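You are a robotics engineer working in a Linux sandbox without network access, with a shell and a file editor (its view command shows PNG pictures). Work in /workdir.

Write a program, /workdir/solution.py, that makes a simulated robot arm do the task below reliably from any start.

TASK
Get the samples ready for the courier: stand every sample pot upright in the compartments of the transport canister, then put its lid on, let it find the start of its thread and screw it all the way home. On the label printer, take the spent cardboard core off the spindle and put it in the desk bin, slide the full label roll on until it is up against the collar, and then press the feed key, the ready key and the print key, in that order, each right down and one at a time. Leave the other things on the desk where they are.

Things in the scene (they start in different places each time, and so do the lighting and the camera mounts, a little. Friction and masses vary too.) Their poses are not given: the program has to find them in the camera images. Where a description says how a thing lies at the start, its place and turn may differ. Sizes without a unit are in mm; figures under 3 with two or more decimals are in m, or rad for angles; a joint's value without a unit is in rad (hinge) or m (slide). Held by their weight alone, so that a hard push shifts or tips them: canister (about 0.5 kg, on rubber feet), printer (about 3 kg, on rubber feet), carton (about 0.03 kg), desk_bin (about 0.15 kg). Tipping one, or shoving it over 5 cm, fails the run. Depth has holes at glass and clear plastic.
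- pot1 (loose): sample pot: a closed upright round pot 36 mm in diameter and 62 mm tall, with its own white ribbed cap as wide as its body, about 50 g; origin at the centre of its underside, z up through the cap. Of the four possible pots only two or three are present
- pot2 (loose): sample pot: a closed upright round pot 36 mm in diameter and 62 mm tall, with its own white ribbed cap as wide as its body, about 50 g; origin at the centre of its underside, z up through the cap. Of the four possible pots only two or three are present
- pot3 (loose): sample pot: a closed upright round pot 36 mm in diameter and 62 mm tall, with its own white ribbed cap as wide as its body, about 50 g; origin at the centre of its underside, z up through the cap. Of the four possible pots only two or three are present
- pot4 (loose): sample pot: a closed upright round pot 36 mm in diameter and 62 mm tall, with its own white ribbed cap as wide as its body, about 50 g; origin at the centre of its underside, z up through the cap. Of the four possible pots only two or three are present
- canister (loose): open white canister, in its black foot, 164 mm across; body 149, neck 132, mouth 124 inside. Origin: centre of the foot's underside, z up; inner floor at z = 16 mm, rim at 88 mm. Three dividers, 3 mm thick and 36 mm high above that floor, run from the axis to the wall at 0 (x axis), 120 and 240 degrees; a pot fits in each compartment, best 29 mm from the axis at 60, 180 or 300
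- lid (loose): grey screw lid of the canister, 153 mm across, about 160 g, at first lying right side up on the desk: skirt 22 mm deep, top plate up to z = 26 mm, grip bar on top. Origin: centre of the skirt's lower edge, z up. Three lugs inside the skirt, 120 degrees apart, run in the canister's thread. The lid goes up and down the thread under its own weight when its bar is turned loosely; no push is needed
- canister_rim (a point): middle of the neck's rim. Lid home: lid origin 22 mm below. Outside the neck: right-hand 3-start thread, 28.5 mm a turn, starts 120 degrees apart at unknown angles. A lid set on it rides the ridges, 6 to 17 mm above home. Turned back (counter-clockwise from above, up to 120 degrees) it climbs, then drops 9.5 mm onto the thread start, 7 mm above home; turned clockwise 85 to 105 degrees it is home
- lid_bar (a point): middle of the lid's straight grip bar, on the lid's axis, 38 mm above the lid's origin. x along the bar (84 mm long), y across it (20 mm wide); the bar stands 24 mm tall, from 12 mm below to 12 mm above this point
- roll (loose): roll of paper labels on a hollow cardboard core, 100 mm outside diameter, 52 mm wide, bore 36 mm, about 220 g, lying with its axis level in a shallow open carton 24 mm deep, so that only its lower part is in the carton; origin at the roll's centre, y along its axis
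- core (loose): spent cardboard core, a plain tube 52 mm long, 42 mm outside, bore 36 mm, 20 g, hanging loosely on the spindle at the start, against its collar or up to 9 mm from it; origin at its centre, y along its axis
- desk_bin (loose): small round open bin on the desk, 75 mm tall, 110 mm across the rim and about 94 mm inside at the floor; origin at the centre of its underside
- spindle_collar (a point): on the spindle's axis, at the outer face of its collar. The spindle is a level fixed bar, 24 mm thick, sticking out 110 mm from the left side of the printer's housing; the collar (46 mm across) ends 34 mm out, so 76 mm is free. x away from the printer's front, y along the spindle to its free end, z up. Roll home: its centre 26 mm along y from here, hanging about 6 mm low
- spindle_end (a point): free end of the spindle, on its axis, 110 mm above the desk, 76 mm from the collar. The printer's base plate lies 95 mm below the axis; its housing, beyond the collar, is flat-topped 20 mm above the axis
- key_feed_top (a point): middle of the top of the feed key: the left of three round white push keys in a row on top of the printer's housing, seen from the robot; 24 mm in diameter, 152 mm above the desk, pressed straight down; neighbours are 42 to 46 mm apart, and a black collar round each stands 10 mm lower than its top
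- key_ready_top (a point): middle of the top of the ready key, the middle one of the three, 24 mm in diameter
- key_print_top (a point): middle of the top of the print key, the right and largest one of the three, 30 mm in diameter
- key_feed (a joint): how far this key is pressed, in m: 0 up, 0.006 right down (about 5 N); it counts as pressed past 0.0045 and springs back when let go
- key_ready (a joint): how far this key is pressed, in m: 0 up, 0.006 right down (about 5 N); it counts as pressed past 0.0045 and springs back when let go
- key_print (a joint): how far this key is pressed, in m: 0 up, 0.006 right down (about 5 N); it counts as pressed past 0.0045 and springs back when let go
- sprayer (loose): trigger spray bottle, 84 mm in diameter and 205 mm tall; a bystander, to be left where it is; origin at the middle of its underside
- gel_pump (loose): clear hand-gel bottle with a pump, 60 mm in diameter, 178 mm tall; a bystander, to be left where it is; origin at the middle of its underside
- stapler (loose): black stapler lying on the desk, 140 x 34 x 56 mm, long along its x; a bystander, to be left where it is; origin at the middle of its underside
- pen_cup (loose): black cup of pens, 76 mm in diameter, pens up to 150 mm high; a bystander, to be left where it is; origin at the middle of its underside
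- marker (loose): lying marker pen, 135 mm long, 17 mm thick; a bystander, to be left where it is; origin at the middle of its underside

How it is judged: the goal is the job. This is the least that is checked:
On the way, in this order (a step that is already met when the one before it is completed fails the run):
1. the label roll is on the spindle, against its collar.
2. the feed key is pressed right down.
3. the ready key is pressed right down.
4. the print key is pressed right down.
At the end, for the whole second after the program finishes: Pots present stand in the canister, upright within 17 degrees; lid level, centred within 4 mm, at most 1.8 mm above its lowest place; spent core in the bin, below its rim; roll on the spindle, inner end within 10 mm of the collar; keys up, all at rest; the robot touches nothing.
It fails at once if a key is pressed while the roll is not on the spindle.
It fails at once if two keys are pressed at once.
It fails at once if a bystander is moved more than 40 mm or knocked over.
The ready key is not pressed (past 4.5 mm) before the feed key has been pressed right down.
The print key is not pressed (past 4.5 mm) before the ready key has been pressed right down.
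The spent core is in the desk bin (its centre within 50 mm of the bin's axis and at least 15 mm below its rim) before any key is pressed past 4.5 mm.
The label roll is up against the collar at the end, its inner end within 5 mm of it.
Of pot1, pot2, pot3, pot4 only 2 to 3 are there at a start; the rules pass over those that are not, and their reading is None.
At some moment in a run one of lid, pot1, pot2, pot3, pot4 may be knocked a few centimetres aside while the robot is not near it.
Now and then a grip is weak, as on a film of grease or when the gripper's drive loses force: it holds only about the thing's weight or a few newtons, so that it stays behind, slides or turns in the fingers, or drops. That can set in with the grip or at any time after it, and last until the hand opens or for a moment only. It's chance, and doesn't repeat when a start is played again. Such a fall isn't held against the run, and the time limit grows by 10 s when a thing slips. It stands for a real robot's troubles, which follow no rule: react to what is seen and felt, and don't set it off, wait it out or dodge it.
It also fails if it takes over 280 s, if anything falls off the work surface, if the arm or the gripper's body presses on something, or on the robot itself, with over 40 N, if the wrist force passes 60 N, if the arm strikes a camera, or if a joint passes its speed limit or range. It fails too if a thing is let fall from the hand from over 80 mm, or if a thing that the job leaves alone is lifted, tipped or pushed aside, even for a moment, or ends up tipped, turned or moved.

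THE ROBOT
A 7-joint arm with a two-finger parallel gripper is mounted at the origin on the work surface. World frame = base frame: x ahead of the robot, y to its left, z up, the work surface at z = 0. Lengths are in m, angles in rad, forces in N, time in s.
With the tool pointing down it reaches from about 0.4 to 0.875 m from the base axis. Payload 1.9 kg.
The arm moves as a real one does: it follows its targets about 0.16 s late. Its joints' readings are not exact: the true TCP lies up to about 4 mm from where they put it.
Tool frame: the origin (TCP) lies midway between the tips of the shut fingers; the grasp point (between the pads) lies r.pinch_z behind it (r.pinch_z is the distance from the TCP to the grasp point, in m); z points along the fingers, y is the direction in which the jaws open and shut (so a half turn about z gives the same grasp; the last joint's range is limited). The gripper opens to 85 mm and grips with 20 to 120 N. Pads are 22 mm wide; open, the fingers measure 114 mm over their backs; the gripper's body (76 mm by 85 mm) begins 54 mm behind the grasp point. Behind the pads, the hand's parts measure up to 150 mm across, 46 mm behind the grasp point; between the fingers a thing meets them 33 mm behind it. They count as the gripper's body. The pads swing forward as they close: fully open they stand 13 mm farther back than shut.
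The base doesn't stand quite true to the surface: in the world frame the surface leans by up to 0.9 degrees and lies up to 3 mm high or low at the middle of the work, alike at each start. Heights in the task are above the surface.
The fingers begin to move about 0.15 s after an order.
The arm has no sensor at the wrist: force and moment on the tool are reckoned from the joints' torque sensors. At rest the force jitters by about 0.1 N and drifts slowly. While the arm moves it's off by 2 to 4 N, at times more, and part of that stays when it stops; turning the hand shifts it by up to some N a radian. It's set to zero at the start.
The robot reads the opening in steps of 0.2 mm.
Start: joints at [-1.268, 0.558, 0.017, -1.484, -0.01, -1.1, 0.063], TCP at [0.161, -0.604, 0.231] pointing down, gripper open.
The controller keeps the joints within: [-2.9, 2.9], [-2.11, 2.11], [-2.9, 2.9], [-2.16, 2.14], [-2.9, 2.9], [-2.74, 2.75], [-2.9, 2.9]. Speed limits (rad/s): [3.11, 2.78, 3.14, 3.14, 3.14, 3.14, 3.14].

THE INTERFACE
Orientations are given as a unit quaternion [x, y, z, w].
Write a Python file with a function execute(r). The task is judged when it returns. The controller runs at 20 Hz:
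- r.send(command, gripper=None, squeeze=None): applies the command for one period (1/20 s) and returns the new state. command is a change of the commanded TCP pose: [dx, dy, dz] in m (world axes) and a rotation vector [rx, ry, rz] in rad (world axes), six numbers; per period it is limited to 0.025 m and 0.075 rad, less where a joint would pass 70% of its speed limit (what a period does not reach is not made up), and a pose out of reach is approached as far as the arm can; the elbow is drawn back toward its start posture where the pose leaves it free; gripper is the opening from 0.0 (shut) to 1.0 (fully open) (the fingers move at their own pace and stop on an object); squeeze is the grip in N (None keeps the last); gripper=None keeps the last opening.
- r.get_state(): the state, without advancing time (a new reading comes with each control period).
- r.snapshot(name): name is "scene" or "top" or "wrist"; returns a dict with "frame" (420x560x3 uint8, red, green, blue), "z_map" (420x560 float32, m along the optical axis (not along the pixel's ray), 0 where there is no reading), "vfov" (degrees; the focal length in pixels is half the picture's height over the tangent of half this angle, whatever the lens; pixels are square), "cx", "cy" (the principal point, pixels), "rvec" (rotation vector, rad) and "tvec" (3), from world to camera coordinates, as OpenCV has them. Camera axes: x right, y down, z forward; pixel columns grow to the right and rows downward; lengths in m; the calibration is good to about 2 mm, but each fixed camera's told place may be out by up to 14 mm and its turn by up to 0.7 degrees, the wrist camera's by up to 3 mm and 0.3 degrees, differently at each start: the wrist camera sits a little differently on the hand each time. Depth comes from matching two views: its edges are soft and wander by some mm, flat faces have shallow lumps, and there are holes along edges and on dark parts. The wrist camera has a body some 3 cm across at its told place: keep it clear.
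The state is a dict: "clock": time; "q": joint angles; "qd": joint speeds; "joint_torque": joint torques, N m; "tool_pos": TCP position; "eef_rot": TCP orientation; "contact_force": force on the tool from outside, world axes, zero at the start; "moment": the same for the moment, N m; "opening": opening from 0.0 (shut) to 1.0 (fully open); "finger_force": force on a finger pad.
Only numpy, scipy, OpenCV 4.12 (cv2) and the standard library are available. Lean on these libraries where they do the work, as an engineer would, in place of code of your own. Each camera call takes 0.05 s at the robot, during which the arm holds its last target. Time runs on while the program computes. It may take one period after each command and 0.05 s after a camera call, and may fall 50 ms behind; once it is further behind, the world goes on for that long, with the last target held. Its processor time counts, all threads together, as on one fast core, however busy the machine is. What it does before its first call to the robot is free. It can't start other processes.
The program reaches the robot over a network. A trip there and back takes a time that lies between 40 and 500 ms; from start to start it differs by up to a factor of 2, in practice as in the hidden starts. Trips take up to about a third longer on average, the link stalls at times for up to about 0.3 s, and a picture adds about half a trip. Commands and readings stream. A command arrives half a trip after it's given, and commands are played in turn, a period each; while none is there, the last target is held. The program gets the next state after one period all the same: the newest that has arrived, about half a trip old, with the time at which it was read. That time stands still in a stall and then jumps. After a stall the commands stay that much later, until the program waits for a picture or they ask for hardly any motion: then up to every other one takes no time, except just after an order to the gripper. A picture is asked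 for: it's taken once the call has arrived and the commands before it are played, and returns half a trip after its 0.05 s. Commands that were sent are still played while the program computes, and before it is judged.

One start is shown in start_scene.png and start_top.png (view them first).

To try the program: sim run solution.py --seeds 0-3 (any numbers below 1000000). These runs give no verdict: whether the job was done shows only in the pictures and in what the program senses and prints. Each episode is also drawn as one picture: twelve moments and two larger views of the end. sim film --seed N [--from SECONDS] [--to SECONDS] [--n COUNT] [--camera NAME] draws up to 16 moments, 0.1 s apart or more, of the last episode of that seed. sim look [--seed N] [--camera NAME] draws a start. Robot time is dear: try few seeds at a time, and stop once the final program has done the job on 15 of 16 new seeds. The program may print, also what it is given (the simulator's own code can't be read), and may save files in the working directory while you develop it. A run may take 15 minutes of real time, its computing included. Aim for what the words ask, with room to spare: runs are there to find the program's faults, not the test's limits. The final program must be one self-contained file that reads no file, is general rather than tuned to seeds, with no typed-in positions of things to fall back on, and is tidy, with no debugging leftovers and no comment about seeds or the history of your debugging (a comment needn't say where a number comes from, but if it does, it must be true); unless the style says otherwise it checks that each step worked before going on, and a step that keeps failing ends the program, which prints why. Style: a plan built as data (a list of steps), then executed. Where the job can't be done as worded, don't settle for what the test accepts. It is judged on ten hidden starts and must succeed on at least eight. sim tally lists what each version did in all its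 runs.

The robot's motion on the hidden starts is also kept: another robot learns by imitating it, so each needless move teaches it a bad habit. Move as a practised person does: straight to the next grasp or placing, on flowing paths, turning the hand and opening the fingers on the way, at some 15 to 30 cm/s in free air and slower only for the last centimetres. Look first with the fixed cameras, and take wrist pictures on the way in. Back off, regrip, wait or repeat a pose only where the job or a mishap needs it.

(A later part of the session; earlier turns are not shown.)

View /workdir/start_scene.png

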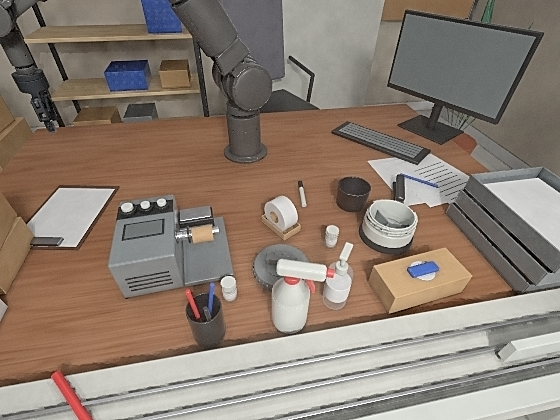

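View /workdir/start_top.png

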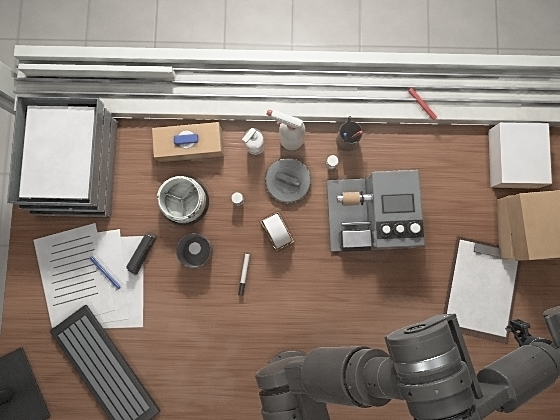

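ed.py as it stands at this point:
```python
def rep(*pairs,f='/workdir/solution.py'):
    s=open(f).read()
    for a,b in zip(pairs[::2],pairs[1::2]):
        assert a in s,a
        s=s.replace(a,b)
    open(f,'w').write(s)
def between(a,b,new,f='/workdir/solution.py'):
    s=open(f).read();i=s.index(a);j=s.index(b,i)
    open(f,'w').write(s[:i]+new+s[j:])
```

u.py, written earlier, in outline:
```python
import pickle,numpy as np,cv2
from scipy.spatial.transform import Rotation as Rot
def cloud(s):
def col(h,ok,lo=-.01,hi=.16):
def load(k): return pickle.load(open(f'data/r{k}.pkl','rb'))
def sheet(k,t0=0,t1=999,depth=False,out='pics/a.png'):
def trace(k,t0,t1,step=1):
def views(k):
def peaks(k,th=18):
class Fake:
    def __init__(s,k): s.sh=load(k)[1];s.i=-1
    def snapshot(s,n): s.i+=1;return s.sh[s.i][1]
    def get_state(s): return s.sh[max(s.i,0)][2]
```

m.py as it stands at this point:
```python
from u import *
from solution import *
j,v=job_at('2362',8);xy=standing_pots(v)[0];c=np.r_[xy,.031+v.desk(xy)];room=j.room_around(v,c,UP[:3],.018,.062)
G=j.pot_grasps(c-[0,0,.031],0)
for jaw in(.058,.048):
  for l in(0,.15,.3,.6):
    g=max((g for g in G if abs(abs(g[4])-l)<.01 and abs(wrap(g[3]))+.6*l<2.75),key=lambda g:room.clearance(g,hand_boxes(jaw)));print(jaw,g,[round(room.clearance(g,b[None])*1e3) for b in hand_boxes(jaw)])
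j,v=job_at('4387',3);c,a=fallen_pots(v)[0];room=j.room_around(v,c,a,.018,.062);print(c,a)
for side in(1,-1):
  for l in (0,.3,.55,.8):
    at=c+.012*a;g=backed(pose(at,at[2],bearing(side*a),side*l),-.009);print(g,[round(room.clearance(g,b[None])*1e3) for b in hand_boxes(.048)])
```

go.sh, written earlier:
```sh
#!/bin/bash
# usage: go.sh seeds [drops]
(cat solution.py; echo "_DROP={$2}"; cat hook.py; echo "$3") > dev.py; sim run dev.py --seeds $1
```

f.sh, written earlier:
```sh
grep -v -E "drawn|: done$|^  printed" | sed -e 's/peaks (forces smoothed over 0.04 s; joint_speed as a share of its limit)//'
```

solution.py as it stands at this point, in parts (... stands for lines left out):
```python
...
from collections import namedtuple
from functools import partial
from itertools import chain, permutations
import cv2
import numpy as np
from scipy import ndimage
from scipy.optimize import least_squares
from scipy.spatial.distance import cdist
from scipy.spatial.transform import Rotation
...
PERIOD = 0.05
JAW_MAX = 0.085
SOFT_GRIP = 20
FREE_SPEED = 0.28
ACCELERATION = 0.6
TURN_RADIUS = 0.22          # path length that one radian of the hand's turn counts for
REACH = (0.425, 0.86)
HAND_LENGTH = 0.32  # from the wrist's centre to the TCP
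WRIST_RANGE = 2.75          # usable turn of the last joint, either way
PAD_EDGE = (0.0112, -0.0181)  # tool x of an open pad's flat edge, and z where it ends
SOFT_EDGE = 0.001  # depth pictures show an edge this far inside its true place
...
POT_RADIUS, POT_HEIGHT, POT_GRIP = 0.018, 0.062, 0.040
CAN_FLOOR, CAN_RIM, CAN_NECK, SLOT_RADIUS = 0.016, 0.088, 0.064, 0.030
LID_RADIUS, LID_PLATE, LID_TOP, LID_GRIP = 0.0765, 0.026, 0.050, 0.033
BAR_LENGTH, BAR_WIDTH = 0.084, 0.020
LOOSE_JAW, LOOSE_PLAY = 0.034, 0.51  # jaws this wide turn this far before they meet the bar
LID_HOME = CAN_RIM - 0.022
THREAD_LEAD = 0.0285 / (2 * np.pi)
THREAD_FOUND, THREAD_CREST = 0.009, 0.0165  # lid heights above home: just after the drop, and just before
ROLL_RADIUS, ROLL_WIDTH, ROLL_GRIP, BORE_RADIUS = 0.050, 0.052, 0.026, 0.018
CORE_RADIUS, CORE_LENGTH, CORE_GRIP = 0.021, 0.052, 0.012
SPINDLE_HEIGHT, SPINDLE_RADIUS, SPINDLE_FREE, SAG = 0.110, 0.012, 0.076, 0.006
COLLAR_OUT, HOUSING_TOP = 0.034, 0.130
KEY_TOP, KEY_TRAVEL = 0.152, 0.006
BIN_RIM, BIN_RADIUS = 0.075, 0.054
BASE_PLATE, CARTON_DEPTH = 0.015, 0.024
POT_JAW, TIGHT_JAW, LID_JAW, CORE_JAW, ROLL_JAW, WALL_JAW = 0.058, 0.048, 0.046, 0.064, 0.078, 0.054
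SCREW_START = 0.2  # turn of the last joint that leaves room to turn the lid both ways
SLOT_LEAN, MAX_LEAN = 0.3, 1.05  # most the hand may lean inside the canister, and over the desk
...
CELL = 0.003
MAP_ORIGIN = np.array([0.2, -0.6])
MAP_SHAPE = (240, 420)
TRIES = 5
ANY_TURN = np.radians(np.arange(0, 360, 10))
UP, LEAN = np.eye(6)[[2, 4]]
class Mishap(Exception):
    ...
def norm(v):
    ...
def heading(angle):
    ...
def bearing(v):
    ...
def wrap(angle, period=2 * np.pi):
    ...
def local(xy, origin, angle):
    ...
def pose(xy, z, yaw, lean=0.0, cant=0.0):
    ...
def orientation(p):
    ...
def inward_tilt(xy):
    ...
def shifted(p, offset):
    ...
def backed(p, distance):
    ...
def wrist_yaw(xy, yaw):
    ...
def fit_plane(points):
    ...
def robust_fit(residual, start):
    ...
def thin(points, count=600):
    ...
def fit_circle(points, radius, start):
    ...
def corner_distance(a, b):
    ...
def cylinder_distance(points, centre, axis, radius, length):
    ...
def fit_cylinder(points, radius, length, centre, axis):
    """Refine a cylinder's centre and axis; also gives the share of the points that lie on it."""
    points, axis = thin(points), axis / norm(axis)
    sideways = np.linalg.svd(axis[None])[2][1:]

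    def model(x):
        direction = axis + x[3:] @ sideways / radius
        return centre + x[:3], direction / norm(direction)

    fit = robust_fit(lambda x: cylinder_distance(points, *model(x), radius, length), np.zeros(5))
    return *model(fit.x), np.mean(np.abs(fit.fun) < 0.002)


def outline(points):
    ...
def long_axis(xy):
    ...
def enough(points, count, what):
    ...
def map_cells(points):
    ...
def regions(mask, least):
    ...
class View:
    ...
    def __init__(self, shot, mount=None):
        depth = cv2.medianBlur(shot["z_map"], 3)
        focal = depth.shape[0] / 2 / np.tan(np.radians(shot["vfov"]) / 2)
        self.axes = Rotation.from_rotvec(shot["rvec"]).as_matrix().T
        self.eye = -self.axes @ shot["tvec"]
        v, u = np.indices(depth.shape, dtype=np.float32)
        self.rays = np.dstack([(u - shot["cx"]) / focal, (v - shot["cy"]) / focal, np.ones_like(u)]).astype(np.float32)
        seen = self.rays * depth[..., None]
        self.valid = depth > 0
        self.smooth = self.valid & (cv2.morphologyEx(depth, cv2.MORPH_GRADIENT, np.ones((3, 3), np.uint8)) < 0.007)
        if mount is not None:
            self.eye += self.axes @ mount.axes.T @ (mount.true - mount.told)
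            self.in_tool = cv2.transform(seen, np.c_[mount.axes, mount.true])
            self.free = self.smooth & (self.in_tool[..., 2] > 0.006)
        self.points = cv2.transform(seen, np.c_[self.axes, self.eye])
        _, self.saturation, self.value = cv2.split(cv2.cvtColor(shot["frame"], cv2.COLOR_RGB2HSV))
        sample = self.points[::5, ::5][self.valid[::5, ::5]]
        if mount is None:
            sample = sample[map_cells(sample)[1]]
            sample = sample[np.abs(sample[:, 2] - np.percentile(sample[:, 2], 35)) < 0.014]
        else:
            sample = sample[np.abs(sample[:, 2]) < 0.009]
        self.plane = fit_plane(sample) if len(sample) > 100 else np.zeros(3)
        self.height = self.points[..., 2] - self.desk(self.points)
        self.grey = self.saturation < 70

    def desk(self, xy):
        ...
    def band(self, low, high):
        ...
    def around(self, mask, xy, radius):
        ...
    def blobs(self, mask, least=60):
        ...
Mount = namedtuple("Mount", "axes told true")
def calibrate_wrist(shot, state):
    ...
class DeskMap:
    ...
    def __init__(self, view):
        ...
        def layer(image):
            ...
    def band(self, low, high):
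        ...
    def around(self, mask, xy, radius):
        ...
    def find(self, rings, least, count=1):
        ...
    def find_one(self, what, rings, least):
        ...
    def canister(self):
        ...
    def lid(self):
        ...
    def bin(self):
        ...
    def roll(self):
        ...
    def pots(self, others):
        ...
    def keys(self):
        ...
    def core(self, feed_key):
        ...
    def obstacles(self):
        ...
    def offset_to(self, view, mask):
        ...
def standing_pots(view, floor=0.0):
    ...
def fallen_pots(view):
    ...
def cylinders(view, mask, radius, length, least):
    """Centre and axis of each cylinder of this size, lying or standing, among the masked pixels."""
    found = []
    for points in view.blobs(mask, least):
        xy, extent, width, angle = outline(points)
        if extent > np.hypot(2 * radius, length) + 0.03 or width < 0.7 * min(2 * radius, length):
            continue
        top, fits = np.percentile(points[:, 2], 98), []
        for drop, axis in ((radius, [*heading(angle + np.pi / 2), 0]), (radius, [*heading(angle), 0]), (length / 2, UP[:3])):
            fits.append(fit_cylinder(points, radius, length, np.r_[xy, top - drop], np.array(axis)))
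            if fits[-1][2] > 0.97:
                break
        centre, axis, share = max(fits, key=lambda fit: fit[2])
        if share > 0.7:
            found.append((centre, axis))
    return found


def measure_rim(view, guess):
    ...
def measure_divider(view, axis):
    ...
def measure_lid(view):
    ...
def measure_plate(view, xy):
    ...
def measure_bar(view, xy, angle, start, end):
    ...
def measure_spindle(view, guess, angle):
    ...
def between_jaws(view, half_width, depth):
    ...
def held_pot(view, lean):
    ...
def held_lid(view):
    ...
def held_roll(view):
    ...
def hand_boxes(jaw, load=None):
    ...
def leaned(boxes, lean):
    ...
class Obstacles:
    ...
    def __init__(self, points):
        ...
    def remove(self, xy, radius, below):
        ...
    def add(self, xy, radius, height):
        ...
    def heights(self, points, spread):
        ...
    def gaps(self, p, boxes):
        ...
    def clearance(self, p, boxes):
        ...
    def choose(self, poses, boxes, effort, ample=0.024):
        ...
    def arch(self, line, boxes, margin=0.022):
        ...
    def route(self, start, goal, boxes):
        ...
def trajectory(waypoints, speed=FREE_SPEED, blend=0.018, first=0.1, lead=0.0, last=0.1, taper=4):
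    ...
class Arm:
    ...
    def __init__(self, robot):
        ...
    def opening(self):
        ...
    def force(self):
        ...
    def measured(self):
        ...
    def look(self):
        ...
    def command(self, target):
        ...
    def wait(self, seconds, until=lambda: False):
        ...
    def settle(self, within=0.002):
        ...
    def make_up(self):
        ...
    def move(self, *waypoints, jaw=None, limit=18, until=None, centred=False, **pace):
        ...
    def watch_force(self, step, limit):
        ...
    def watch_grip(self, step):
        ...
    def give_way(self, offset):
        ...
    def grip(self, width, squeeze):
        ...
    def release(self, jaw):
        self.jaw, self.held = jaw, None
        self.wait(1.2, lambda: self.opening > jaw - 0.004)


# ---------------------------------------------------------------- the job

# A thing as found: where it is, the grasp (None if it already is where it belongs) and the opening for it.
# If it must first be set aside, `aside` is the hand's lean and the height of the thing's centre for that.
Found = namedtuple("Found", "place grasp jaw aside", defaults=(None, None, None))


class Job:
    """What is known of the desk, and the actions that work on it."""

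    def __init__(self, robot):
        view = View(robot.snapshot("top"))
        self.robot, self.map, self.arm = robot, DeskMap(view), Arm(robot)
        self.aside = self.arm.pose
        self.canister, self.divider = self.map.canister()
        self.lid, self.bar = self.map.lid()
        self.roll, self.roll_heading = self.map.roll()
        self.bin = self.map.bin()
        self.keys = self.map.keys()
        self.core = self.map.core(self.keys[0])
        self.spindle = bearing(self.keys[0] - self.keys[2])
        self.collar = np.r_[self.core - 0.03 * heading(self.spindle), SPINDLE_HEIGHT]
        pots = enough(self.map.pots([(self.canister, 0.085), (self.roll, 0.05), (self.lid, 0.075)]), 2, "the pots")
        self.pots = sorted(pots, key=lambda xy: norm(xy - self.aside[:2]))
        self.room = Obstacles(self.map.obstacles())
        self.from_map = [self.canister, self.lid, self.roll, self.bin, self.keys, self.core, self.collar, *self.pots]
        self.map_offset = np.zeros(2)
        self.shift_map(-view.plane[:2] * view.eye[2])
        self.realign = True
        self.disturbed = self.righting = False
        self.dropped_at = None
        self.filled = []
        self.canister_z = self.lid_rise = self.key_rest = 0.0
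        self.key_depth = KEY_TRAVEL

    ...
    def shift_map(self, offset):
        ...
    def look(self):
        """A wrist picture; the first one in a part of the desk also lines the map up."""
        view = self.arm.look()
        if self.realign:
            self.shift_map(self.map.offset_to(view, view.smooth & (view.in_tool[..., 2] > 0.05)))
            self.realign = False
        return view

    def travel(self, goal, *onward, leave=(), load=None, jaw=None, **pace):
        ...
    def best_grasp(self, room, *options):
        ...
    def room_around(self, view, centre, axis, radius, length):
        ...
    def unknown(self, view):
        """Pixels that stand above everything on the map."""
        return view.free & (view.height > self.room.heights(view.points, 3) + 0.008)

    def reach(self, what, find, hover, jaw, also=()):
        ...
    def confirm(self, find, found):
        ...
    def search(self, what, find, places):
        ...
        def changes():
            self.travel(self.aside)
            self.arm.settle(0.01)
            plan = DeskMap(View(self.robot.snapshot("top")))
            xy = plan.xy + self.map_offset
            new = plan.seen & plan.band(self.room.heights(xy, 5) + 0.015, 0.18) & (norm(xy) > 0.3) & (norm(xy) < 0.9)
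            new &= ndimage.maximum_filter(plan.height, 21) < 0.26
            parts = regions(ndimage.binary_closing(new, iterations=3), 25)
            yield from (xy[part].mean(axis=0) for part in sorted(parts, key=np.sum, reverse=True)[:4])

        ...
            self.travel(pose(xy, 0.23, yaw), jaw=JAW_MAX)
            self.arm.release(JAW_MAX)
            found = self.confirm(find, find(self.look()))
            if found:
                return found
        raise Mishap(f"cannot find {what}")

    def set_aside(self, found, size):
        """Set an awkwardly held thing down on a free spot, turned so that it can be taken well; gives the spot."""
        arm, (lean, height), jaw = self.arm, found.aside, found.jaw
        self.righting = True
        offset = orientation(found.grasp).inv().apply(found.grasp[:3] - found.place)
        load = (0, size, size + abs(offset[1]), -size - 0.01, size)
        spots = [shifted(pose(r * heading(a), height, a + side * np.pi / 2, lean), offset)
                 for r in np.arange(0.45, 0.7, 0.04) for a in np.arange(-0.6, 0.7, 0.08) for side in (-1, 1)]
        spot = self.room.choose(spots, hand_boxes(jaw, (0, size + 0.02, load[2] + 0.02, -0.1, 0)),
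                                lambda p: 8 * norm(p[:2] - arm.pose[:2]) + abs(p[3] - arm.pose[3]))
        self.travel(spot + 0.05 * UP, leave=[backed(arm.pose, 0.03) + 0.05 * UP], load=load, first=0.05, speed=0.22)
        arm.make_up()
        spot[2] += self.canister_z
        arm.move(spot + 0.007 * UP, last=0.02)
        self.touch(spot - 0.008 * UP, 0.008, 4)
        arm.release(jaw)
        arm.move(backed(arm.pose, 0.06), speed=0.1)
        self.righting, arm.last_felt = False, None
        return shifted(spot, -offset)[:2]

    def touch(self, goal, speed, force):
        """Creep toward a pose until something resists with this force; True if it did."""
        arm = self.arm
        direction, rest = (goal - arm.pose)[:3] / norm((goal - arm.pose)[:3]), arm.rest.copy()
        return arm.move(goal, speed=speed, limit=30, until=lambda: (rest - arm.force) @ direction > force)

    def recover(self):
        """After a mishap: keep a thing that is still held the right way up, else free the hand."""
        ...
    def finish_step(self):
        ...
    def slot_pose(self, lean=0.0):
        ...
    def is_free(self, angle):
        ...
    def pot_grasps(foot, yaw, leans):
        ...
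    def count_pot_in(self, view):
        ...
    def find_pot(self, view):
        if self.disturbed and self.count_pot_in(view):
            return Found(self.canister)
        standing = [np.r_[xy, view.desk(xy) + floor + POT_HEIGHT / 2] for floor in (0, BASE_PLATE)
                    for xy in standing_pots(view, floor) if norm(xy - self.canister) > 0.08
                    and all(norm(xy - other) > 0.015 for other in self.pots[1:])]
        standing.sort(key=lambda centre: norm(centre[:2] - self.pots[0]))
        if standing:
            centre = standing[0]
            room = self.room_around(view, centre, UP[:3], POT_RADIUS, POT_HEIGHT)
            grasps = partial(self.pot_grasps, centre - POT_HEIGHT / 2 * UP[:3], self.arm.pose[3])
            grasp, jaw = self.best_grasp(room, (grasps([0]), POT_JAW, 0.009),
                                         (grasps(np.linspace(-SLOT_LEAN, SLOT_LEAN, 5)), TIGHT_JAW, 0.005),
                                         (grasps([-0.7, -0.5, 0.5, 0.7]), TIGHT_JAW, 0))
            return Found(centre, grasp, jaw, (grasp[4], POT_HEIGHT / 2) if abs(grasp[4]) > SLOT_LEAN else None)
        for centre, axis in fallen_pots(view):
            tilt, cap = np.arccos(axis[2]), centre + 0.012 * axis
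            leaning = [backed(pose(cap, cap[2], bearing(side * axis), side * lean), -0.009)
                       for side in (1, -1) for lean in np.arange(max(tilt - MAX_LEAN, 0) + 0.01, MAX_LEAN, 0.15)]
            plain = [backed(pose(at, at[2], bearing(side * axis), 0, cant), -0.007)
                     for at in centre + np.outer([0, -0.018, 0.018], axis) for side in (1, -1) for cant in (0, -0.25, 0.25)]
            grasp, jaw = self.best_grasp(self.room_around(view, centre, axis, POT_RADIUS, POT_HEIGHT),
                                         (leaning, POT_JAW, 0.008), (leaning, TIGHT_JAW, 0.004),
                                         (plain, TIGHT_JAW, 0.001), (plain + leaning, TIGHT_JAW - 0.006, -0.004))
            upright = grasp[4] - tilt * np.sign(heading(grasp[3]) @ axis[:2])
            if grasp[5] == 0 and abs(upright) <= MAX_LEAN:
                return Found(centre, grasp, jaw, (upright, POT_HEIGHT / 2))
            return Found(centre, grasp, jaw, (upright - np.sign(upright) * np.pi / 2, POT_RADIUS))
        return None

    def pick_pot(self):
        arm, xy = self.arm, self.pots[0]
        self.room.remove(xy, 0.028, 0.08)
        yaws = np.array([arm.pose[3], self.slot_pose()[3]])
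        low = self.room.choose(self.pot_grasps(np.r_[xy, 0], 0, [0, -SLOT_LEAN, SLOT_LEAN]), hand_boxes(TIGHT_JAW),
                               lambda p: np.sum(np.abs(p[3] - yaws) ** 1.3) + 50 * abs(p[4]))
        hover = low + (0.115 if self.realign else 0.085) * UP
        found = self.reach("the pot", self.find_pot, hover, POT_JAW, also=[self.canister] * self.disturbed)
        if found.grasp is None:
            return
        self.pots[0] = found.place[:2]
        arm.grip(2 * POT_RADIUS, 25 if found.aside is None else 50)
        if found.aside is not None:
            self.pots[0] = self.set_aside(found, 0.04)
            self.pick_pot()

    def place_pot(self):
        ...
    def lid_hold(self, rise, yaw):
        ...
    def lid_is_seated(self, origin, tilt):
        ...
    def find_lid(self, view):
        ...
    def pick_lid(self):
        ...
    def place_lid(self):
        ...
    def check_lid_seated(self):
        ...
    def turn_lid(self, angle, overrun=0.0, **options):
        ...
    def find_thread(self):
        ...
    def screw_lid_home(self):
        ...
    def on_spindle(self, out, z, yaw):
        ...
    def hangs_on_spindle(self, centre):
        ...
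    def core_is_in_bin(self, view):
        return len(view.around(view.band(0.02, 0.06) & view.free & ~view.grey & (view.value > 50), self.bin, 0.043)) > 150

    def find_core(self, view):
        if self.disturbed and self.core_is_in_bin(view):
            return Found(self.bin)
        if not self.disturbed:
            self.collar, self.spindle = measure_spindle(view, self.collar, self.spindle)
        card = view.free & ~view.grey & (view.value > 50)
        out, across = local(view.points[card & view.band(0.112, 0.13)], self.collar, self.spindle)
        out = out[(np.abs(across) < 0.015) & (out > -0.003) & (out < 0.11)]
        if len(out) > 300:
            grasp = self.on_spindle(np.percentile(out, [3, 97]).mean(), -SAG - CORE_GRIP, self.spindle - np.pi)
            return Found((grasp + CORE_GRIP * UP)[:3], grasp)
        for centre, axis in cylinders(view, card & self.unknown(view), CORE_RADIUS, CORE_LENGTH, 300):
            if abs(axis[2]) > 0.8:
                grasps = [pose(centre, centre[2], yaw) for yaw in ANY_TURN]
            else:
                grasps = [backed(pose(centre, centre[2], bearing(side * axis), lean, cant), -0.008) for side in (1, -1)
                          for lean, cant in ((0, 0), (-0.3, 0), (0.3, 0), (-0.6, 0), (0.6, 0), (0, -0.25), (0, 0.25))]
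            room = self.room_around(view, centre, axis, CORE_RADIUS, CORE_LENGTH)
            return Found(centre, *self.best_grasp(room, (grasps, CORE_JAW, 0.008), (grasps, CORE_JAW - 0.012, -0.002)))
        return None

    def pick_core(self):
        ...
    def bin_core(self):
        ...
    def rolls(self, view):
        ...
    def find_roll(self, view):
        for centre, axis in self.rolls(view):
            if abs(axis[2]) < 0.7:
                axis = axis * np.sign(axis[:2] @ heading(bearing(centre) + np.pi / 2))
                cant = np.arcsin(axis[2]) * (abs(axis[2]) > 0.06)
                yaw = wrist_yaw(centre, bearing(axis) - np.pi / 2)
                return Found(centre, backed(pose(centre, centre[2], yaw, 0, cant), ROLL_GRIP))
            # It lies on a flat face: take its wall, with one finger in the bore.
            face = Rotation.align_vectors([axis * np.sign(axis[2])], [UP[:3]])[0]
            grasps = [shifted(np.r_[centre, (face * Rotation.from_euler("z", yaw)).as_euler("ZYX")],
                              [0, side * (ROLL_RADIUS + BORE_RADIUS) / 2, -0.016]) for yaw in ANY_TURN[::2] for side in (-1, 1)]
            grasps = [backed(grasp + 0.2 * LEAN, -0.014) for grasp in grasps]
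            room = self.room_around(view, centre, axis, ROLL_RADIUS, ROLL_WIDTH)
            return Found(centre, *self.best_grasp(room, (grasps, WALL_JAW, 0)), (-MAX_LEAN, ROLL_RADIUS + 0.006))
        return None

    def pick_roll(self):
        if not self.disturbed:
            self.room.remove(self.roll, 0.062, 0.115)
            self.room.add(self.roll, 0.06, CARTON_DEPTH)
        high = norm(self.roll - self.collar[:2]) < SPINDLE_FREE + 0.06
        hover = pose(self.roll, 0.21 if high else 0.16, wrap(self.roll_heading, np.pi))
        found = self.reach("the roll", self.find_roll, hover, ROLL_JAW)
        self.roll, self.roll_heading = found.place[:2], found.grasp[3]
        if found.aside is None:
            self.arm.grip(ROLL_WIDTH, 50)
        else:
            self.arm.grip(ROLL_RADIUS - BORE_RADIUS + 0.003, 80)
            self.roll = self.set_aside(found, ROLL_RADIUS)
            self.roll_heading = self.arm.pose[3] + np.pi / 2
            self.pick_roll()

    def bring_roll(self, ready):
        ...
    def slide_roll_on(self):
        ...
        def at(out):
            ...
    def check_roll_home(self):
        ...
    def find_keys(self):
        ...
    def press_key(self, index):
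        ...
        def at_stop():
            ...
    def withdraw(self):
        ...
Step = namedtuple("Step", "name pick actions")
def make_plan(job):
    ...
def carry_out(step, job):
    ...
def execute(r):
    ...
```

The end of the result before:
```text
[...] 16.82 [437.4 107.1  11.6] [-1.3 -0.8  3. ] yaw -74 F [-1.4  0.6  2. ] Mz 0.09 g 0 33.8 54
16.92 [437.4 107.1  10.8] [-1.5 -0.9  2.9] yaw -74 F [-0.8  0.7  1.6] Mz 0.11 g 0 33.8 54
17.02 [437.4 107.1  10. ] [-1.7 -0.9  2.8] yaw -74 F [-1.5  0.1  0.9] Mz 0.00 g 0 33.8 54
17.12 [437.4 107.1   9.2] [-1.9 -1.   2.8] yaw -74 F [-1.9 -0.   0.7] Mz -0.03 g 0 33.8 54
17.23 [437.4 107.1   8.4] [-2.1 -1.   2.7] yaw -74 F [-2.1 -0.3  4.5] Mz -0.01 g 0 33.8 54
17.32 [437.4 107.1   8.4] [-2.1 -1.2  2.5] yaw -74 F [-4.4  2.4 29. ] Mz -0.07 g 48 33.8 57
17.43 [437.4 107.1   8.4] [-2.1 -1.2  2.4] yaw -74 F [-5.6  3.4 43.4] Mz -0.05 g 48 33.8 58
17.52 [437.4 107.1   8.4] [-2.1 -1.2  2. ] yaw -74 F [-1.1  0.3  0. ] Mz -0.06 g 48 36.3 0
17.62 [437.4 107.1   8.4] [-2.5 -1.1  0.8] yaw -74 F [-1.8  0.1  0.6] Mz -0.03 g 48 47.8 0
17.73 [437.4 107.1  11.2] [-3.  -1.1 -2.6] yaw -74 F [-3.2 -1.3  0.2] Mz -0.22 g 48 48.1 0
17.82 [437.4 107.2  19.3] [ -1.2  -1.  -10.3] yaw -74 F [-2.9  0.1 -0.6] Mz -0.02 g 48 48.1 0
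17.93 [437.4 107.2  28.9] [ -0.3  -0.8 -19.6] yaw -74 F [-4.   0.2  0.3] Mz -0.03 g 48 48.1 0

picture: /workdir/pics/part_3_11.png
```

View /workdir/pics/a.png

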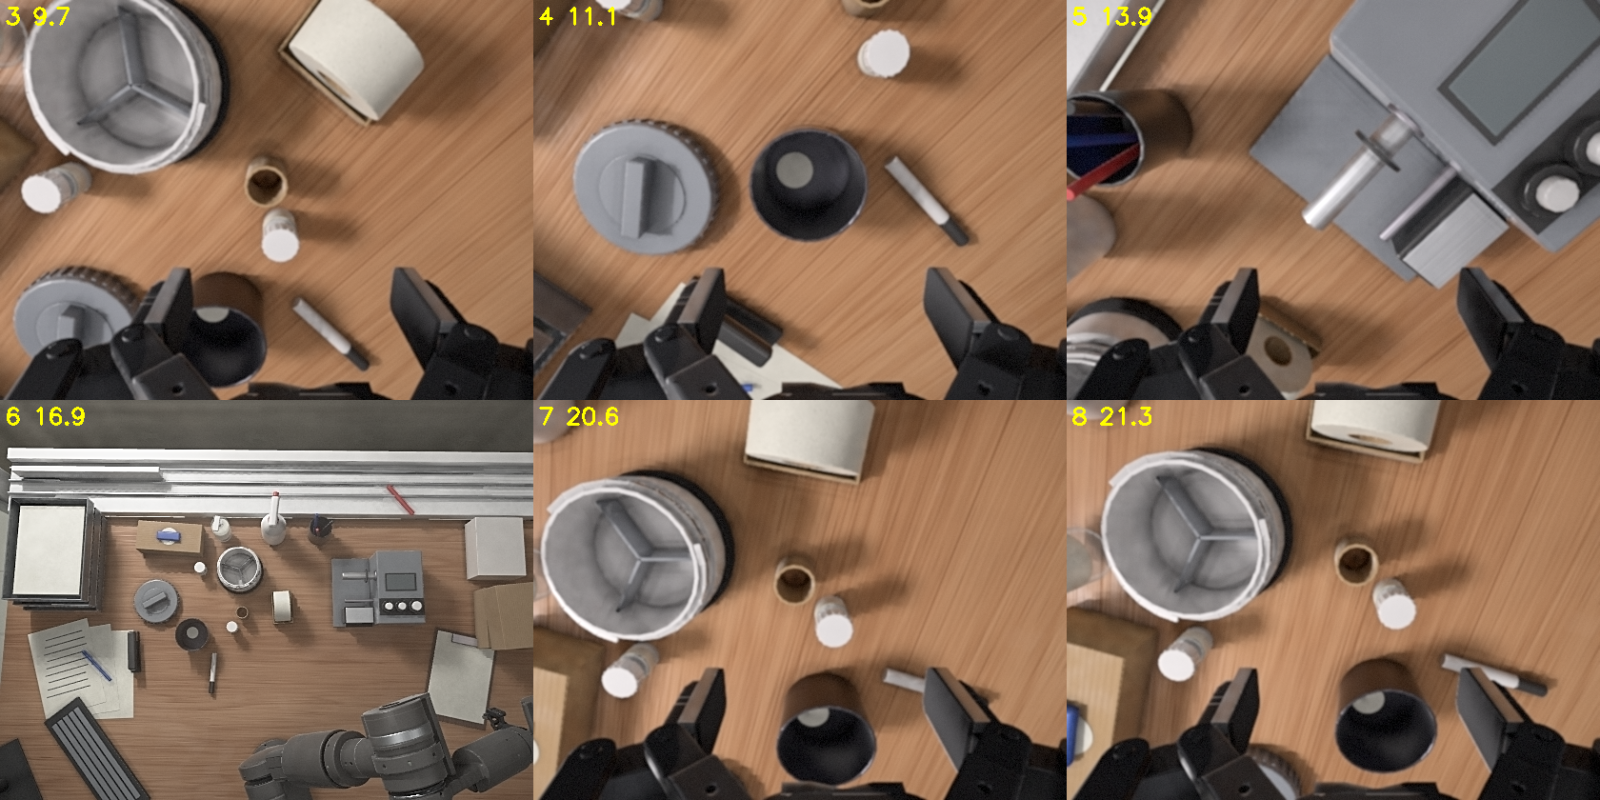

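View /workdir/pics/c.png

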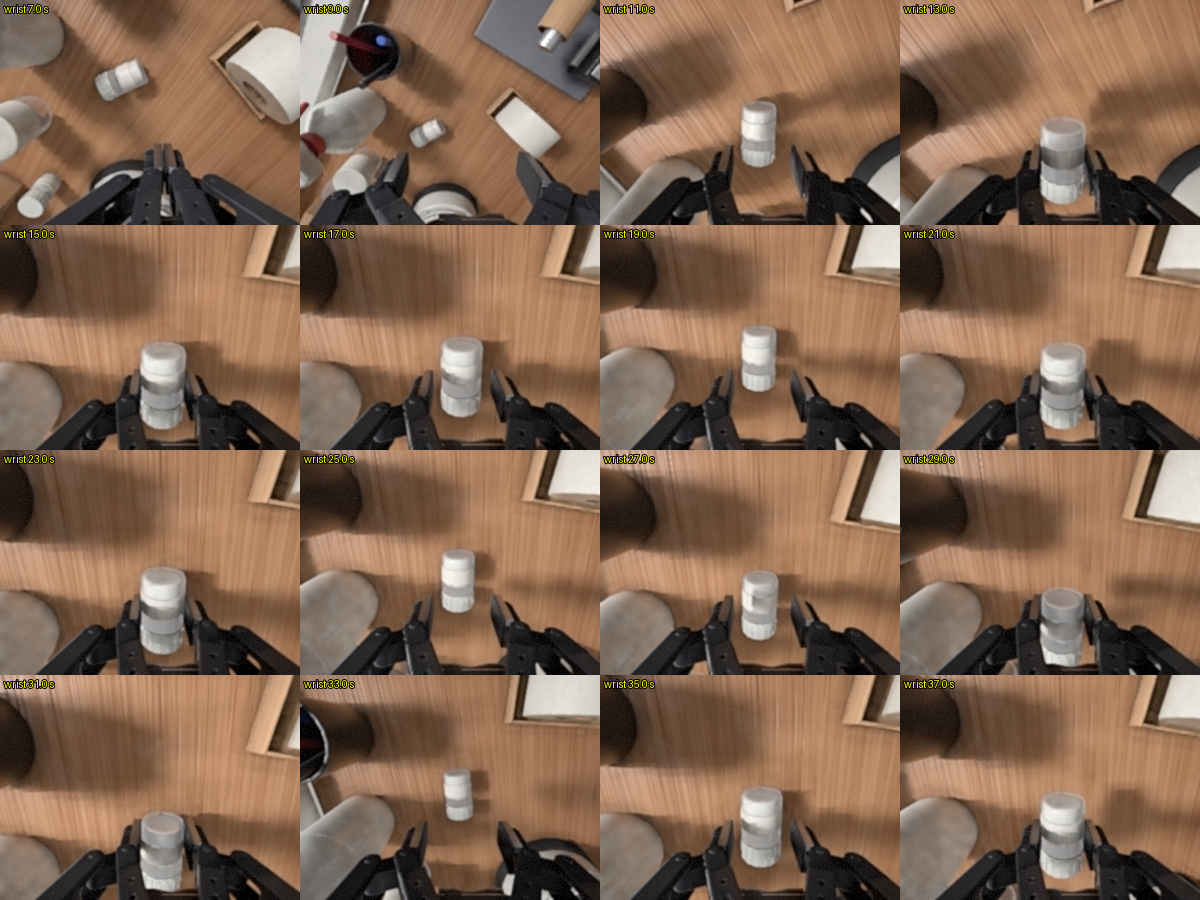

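```bash
cd /workdir; python3 - <<'E'
from ed import *
between("    def set_aside","    def touch",'''    def set_aside(self, found, size):
        """Set an awkwardly held thing down on a free spot, turned so that it can be taken well; gives the spot."""
        arm, (lean, height, next_lean) = self.arm, found.aside
        self.righting = True
        offset = orientation(arm.pose).inv().apply(arm.pose[:3] - found.place)
        half_y = size + abs(offset[1])
        spots = [shifted(pose(xy, self.view.desk(xy) + height, bearing(xy) + side * np.pi / 2, lean), offset)
                 for radius in np.arange(0.45, 0.7, 0.04) for xy in radius * heading(np.arange(-0.6, 0.7, 0.08)).T
                 for side in (-1, 1)]
        boxes = hand_boxes(found.jaw, (0, size + 0.02, half_y + 0.02, -0.06, 0))
        spot = self.room.choose(spots + next_lean * LEAN, boxes,
                                lambda p: 8 * norm(p[:2] - arm.pose[:2]) + abs(p[3] - arm.pose[3])) - next_lean * LEAN
        self.travel(spot + 0.04 * UP, leave=[arm.pose + 0.07 * UP], load=(0, size, half_y, -size - 0.01, size),
                    first=0.05, speed=0.24)
        arm.make_up()
        arm.move(spot + 0.005 * UP, last=0.015)
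        self.touch(spot, 0.008, 4)
        arm.release(found.jaw)
        arm.move(backed(arm.pose, 0.06), speed=0.1)
        self.righting, arm.last_felt = False, None
        return shifted(spot, -offset)[:2]

''')
rep("(grasp[4], POT_HEIGHT / 2)","(grasp[4], POT_HEIGHT / 2, 0)","(upright, POT_HEIGHT / 2)","(upright, POT_HEIGHT / 2, 0)",
"np.pi / 2, POT_RADIUS))","np.pi / 2, POT_RADIUS, -0.6 * np.sign(upright)))","ROLL_RADIUS + 0.006))","ROLL_RADIUS + 0.006, 0))",
"# If it must first be set aside, `aside` is the hand's lean and the height of the thing's centre for that.",
"# If it must first be set aside: the hand's lean and the thing's height then, and the lean to leave room for.",
'''        view = self.arm.look()
        if self.realign:''','''        view = self.view = self.arm.look()
        if self.realign:''',
'''        view = View(robot.snapshot("top"))''','''        view = self.view = View(robot.snapshot("top"))''',
"self.aside = self.arm.pose","self.parked = self.arm.pose","self.aside[:2]","self.parked[:2]","self.travel(self.aside)","self.travel(self.parked)",
"    def pick_pot(self):","    def pick_pot(self, regrips=3):","            self.pick_pot()\n","            self.pick_pot(regrips - 1)\n",
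"        arm, xy = self.arm, self.pots[0]\n","        if not regrips:\n            raise Mishap(\"the pot will not stand up\")\n        arm, xy = self.arm, self.pots[0]\n",
"    def pick_roll(self):\n","    def pick_roll(self, regrips=2):\n        if not regrips:\n            raise Mishap(\"the roll will not stand up\")\n","            self.pick_roll()\n","            self.pick_roll(regrips - 1)\n",
"    for points in view.blobs(mask, least):\n        xy, extent","    for region in regions(ndimage.binary_closing(mask, iterations=3), least):\n        points = view.points[region & mask]\n        xy, extent",
"np.abs(fit.fun) < 0.002)","np.abs(fit.fun) < 0.0025)",
"self.unknown(view), CORE_RADIUS, CORE_LENGTH, 300","self.unknown(view), (CORE_RADIUS + BORE_RADIUS) / 2, CORE_LENGTH, 300",
"TRIES = 5\n","TRIES = 5\n")
E
cat > m.py <<'E'
from u import *
from solution import *
for i in (3,7,8):
    j,v=job_at('6351',i);j.disturbed=True;print(cylinders(v,v.free&~v.grey&(v.value>50)&j.unknown(v),.0195,.052,300),j.find_core(v))
E
python3 m.py
cat > flat.txt <<'E'
_br=Job.bring_roll
def _b(s,ready):
    if getattr(s,'_once',0): return _br(s,ready)
    s._once=1;a=s.arm
    spot=s.room.choose([pose(r*heading(t),.1,0) for r in(.44,.5,.56) for t in np.arange(-.3,.6,.1)],hand_boxes(.05,(0,.075,.075,-.2,0)),lambda p:norm(p-a.pose))
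    s.travel(spot+.03*UP+[0,-.03,0,0,0,.75],leave=[a.pose+.06*UP],load=(0,.05,.05,-.08,0));a.settle();a.release(.085);a.wait(1);raise Mishap('test: tipped over')
Job.bring_roll=_b
E
(./go.sh 11 "1:1.0" "_ONLY=['pot 1']
$(cat part.txt)";  ./go.sh 2,5,13 "" "_ONLY=['pot','core','roll']
$(cat part.txt flat.txt)" ) | ./f.sh
```

```text
[] None
[] None
[] None
seed 11: ran (41.11 s, 0.7 s of it while the program computed)
  : {'wrist_N': 31.31, 'joint_speed': 0.34}
       [test drop] 6.0
      6.5 s  stand pot 1 in the canister: it slipped out of the fingers
    The job is done.
    rec 4096
1 run
seed 2: ran (45.93 s, 0.23 s of it while the program computed)
  : {'wrist_N': 22.28, 'joint_speed': 0.33}
     34.7 s  slide the roll onto the spindle: test: tipped over
          gap 0.0004
    The job is done.
    rec 9502
seed 5: ran (47.66 s, 0.2 s of it while the program computed)
  : {'wrist_N': 23.64, 'joint_speed': 0.32}
     35.9 s  slide the roll onto the spindle: test: tipped over
          gap 0.0015
    The job is done.
    rec 4387
seed 13: ran (57.25 s, 0.23 s of it while the program computed)
  : {'wrist_N': 10.79, 'joint_speed': 0.38}
     44.0 s  slide the roll onto the spindle: test: tipped over
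          gap 0.0002
    The job is done.
    rec 6410
    weak 24 [(23.51, 8.0, 155), (23.66, 8.0, 154), (23.81, 8.0, 151), (23.96, 8.0, 134), (24.11, 8.0, 114), (24.26, 8.0, 95), (24.41, 8.0, 78), (24.56, 8.0, 67)]
3 run
```

```bash
cd /workdir; cat > m.py <<'E'
from u import *
from solution import *
ims=[]
for i in (3,7):
    j,v=job_at('6351',i);m=v.free&~v.grey&(v.value>50)&j.unknown(v);m2=v.valid&(v.height>.012)&~v.grey
    s=load('6351')[1][i][1];sl=np.s_[140:240,230:330]
    ims.append(np.hstack([s['frame'][sl][...,::-1],col(v.height,v.valid,0,.07)[sl],np.dstack([m[sl]*255]*3),np.dstack([m2[sl]*255]*3)]).astype('u1'));print(m[sl].sum(),m2[sl].sum())
cv2.imwrite('pics/a.png',cv2.resize(np.vstack(ims),None,fx=3,fy=3,interpolation=0))
sheet('4387',35,42,out='pics/b.png')
E
python3 m.py
```

View /workdir/pics/a.png

View /workdir/pics/b.png

```text
294 1326
271 1313
```

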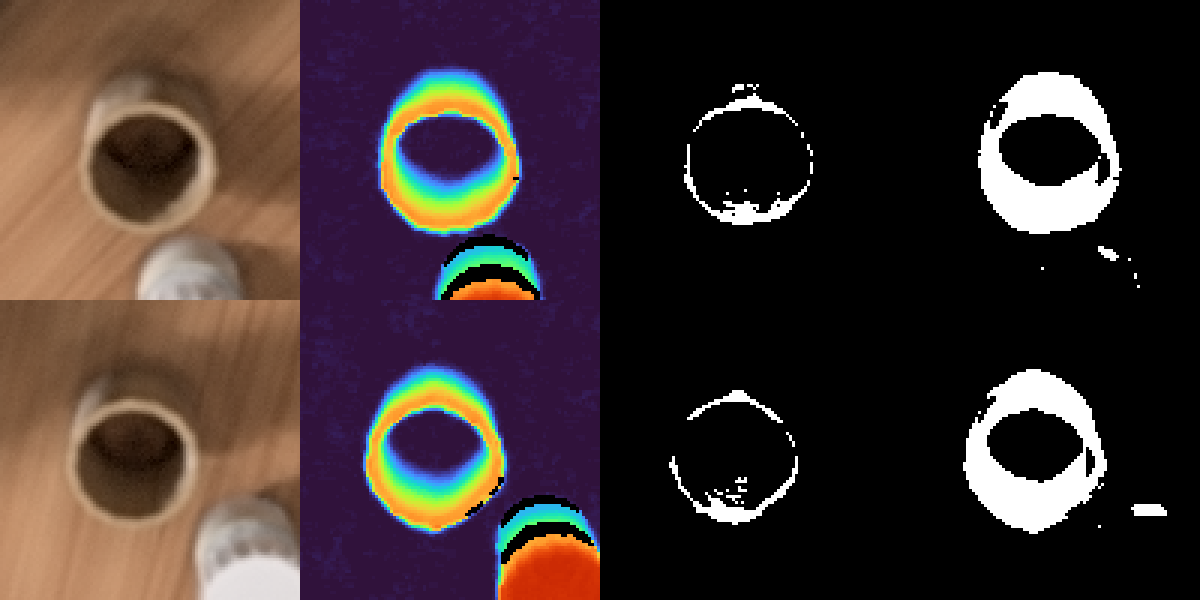

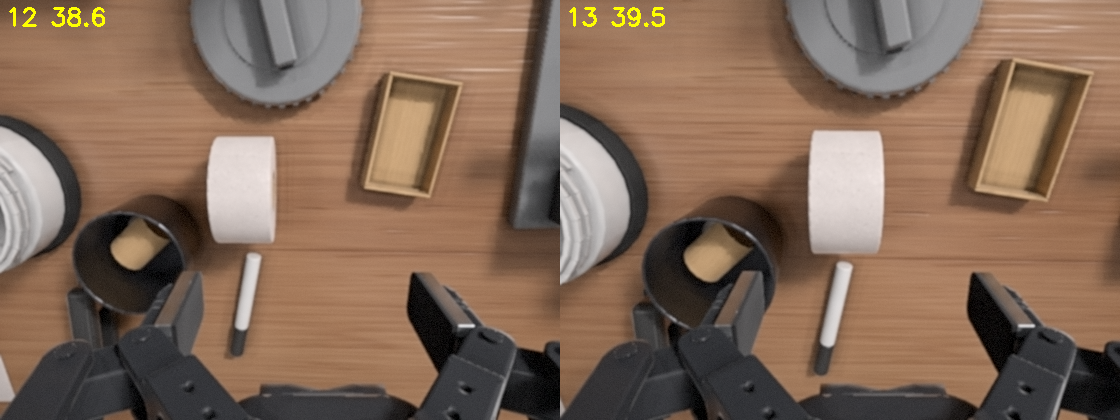

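```bash
cd /workdir; python3 - <<'E'
from ed import *
rep("        self.grey = self.saturation < 70\n","        self.grey = self.saturation < 70\n        self.brown = (self.saturation > 55) & (self.value > 50)\n",
"view.band(0.02, 0.06) & view.free & ~view.grey & (view.value > 50)","view.band(0.025, 0.06) & view.brown",
"        card = view.free & ~view.grey & (view.value > 50)\n","        card = view.brown & view.valid & (view.in_tool[..., 2] > 0.006)\n",
"return view.free & (view.height > self.room","return view.valid & (view.height > self.room")
E
cat > m.py <<'E'
from u import *
from solution import *
for i in (3,7,8):
    j,v=job_at('6351',i);j.disturbed=True;print(j.find_core(v))
j,v=job_at('6351',4);print('empty bin',len(v.around(v.band(0.025, 0.06) & v.brown, j.bin, 0.043)))
E
python3 m.py; sed -i 's/spot+.03\*UP+\[0,-.03,0,0,0,.75\]/spot-.02*UP+[0,-.03,0,0,0,1.15]/; s/a.settle();a.release/a.make_up();a.release/' flat.txt
./go.sh 2,13 "" "_ONLY=['pot','core','roll']
$(cat part.txt flat.txt)"  | ./f.sh
```

```text
Found(place=array([0.5157, 0.1258, 0.0251]), grasp=array([ 0.5157,  0.1258,  0.0251, -0.8727,  0.    ,  0.    ]), jaw=0.064, aside=None)
Found(place=array([0.5152, 0.1256, 0.0253]), grasp=array([ 0.5152,  0.1256,  0.0253, -0.8727,  0.    ,  0.    ]), jaw=0.064, aside=None)
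Found(place=array([0.5158, 0.1261, 0.0249]), grasp=array([ 0.5158,  0.1261,  0.0249, -0.6981,  0.    ,  0.    ]), jaw=0.064, aside=None)
empty bin 0
seed 2: stopped at 38.39 s: the arm or the gripper's body pressed on something with over 40 N (gripper body/arm wrist3 on printer_c0) (38.39 s, 0.1 s of it while the program computed)
  : {'wrist_N': 42.73, 'joint_speed': 0.33}
     37.2 s  slide the roll onto the spindle: test: tipped over
    rec 9502
seed 13: ran (159.45 s, 3.08 s of it while the program computed)
  : {'wrist_N': 23.19, 'joint_speed': 0.59}
     44.6 s  slide the roll onto the spindle: test: tipped over
     71.2 s  slide the roll onto the spindle: the roll will not stand up
    102.6 s  slide the roll onto the spindle: the roll will not stand up
    130.4 s  slide the roll onto the spindle: the roll will not stand up
    158.0 s  slide the roll onto the spindle: the roll will not stand up
    Stopped: could not slide the roll onto the spindle in 5 tries: the roll will not stand up
    rec 6410
2 run
```

```bash
cd /workdir; sim film --seed 13 --from 49 --to 62 --n 16 --camera wrist; cp $(ls -t pics/part*_13.png|head -1) pics/c.png; python3 -c "
from u import *
trace('6410',50,61,8)"
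```

View /workdir/pics/c.png

```text
picture: /workdir/pics/part_4_13.png
50.04 [513.1 220.1  77.5] [-1.4 -6.9 11.5] yaw 0 F [ 3.8 -4.   1. ] Mz 0.62 g 54 54.0 0
50.44 [513.1 220.1  67.2] [ 0.2 -0.4 11.8] yaw 0 F [ 3.5 -1.9  1. ] Mz 0.27 g 54 54.0 0
50.84 [513.1 220.1  47.2] [ 2.9  1.  16.1] yaw -0 F [ 4.6 -2.4  1. ] Mz 0.35 g 54 54.0 0
51.24 [513.1 220.1  28.3] [ 0.6  0.1 14.2] yaw -0 F [ 3.6 -2.4  1. ] Mz 0.37 g 54 54.0 0
51.64 [513.3 220.1  29. ] [-0.7 -0.1 -0.2] yaw -0 F [ 2.6 -1.2  1.2] Mz 0.18 g 0 44.6 0
52.28 [513.3 220.1  53.5] [ -0.6  -0.1 -24.6] yaw -0 F [ 2.2  2.8 12.9] Mz -0.06 g 0 33.8 18
52.68 [514.3 218.   97.6] [ -3.6   1.2 -24.4] yaw -0 F [ 5.4 -3.6 -0.9] Mz 0.52 g 0 31.3 84
53.08 [518.2 209.4  98. ] [1.5 5.8 2.4] yaw -5 F [ 3.7 -1.4 -1.5] Mz 0.15 g 0 31.0 84
53.48 [522.4 200.2  97.2] [-0.5  8.7  3. ] yaw -17 F [ 2.7 -1.9 -2.4] Mz 0.12 g 0 31.0 84
53.88 [526.7 191.   96.4] [-0.2  9.7  5.9] yaw -28 F [ 2.6  1.9 -2.8] Mz -0.41 g 0 31.0 84
54.28 [530.9 181.9  95.5] [-5.9  5.   1.9] yaw -40 F [ 0.3  1.7 -2.5] Mz -0.48 g 0 31.0 84
54.68 [535.1 172.7  94.7] [-4.8  4.8  1.6] yaw -51 F [-2.   1.8 -4.3] Mz 0.05 g 0 31.0 84
55.08 [539.2 163.6  93.9] [-5.5  5.   0.6] yaw -62 F [ 0.3  3.8 -4.7] Mz -0.19 g 0 31.0 84
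55.48 [540.8 160.1  93.5] [-2.3  2.5  4.3] yaw -73 F [-1.1  4.4 -6.9] Mz 0.01 g 0 31.0 84
55.88 [540.8 160.1  82.3] [-0.4 -0.3 10.9] yaw -74 F [-0.3  3.7 -4.9] Mz -0.07 g 0 31.0 84
56.28 [540.8 160.1  60.7] [ 1.9  3.3 15.6] yaw -74 F [ 1.3  6.2 -5.2] Mz -0.13 g 0 31.0 84
56.68 [540.8 160.1  56.8] [-0.3 -1.2  1.5] yaw -74 F [ 1.   3.4 -5.6] Mz -0.14 g 0 31.0 84
57.08 [540.8 160.1  53.7] [0.6 0.1 2.5] yaw -74 F [ 0.6  4.9 -3.6] Mz -0.15 g 0 31.0 84
57.48 [540.8 160.1  53.5] [ 0.1 -0.5  1.2] yaw -74 F [ 2.1  4.9 -1.7] Mz -0.27 g 54 40.7 0
57.88 [535.9 177.1  63.7] [  4.5 -16.7  -8.7] yaw -74 F [ 2.6  4.1 -3.3] Mz -0.19 g 54 54.0 1
58.28 [527.1 207.8  82. ] [  5.7 -25.9 -11.6] yaw -74 F [-0.1  2.9 -6.3] Mz -0.01 g 54 54.0 1
58.68 [525.7 207.3  86.8] [ 1.6  2.7 -3. ] yaw -74 F [-0.9  4.9 -5.4] Mz -0.07 g 54 54.0 1
59.08 [522.7 196.3  99.9] [  3.8  13.1 -11.5] yaw -66 F [ 0.9  3.4 -5.4] Mz -0.19 g 78 54.0 1
59.48 [519.5 184.3 114.1] [  3.1  17.7 -10.4] yaw -49 F [-0.9  4.1 -1.7] Mz -0.22 g 78 76.8 0
59.88 [516.3 172.4 128.4] [ 3.9 13.3 -7.3] yaw -32 F [-0.8  0.1 -0.6] Mz 0.04 g 78 77.9 0
60.28 [513.1 160.4 142.6] [ 5.3 13.9 -7.1] yaw -15 F [ 1.1 -0.5 -2.2] Mz 0.01 g 78 77.9 0
60.68 [510.1 149.4 155.8] [ 0.7  7.2 -7.8] yaw 2 F [ 3.4 -2.6  0.4] Mz 0.38 g 78 77.9 0
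```

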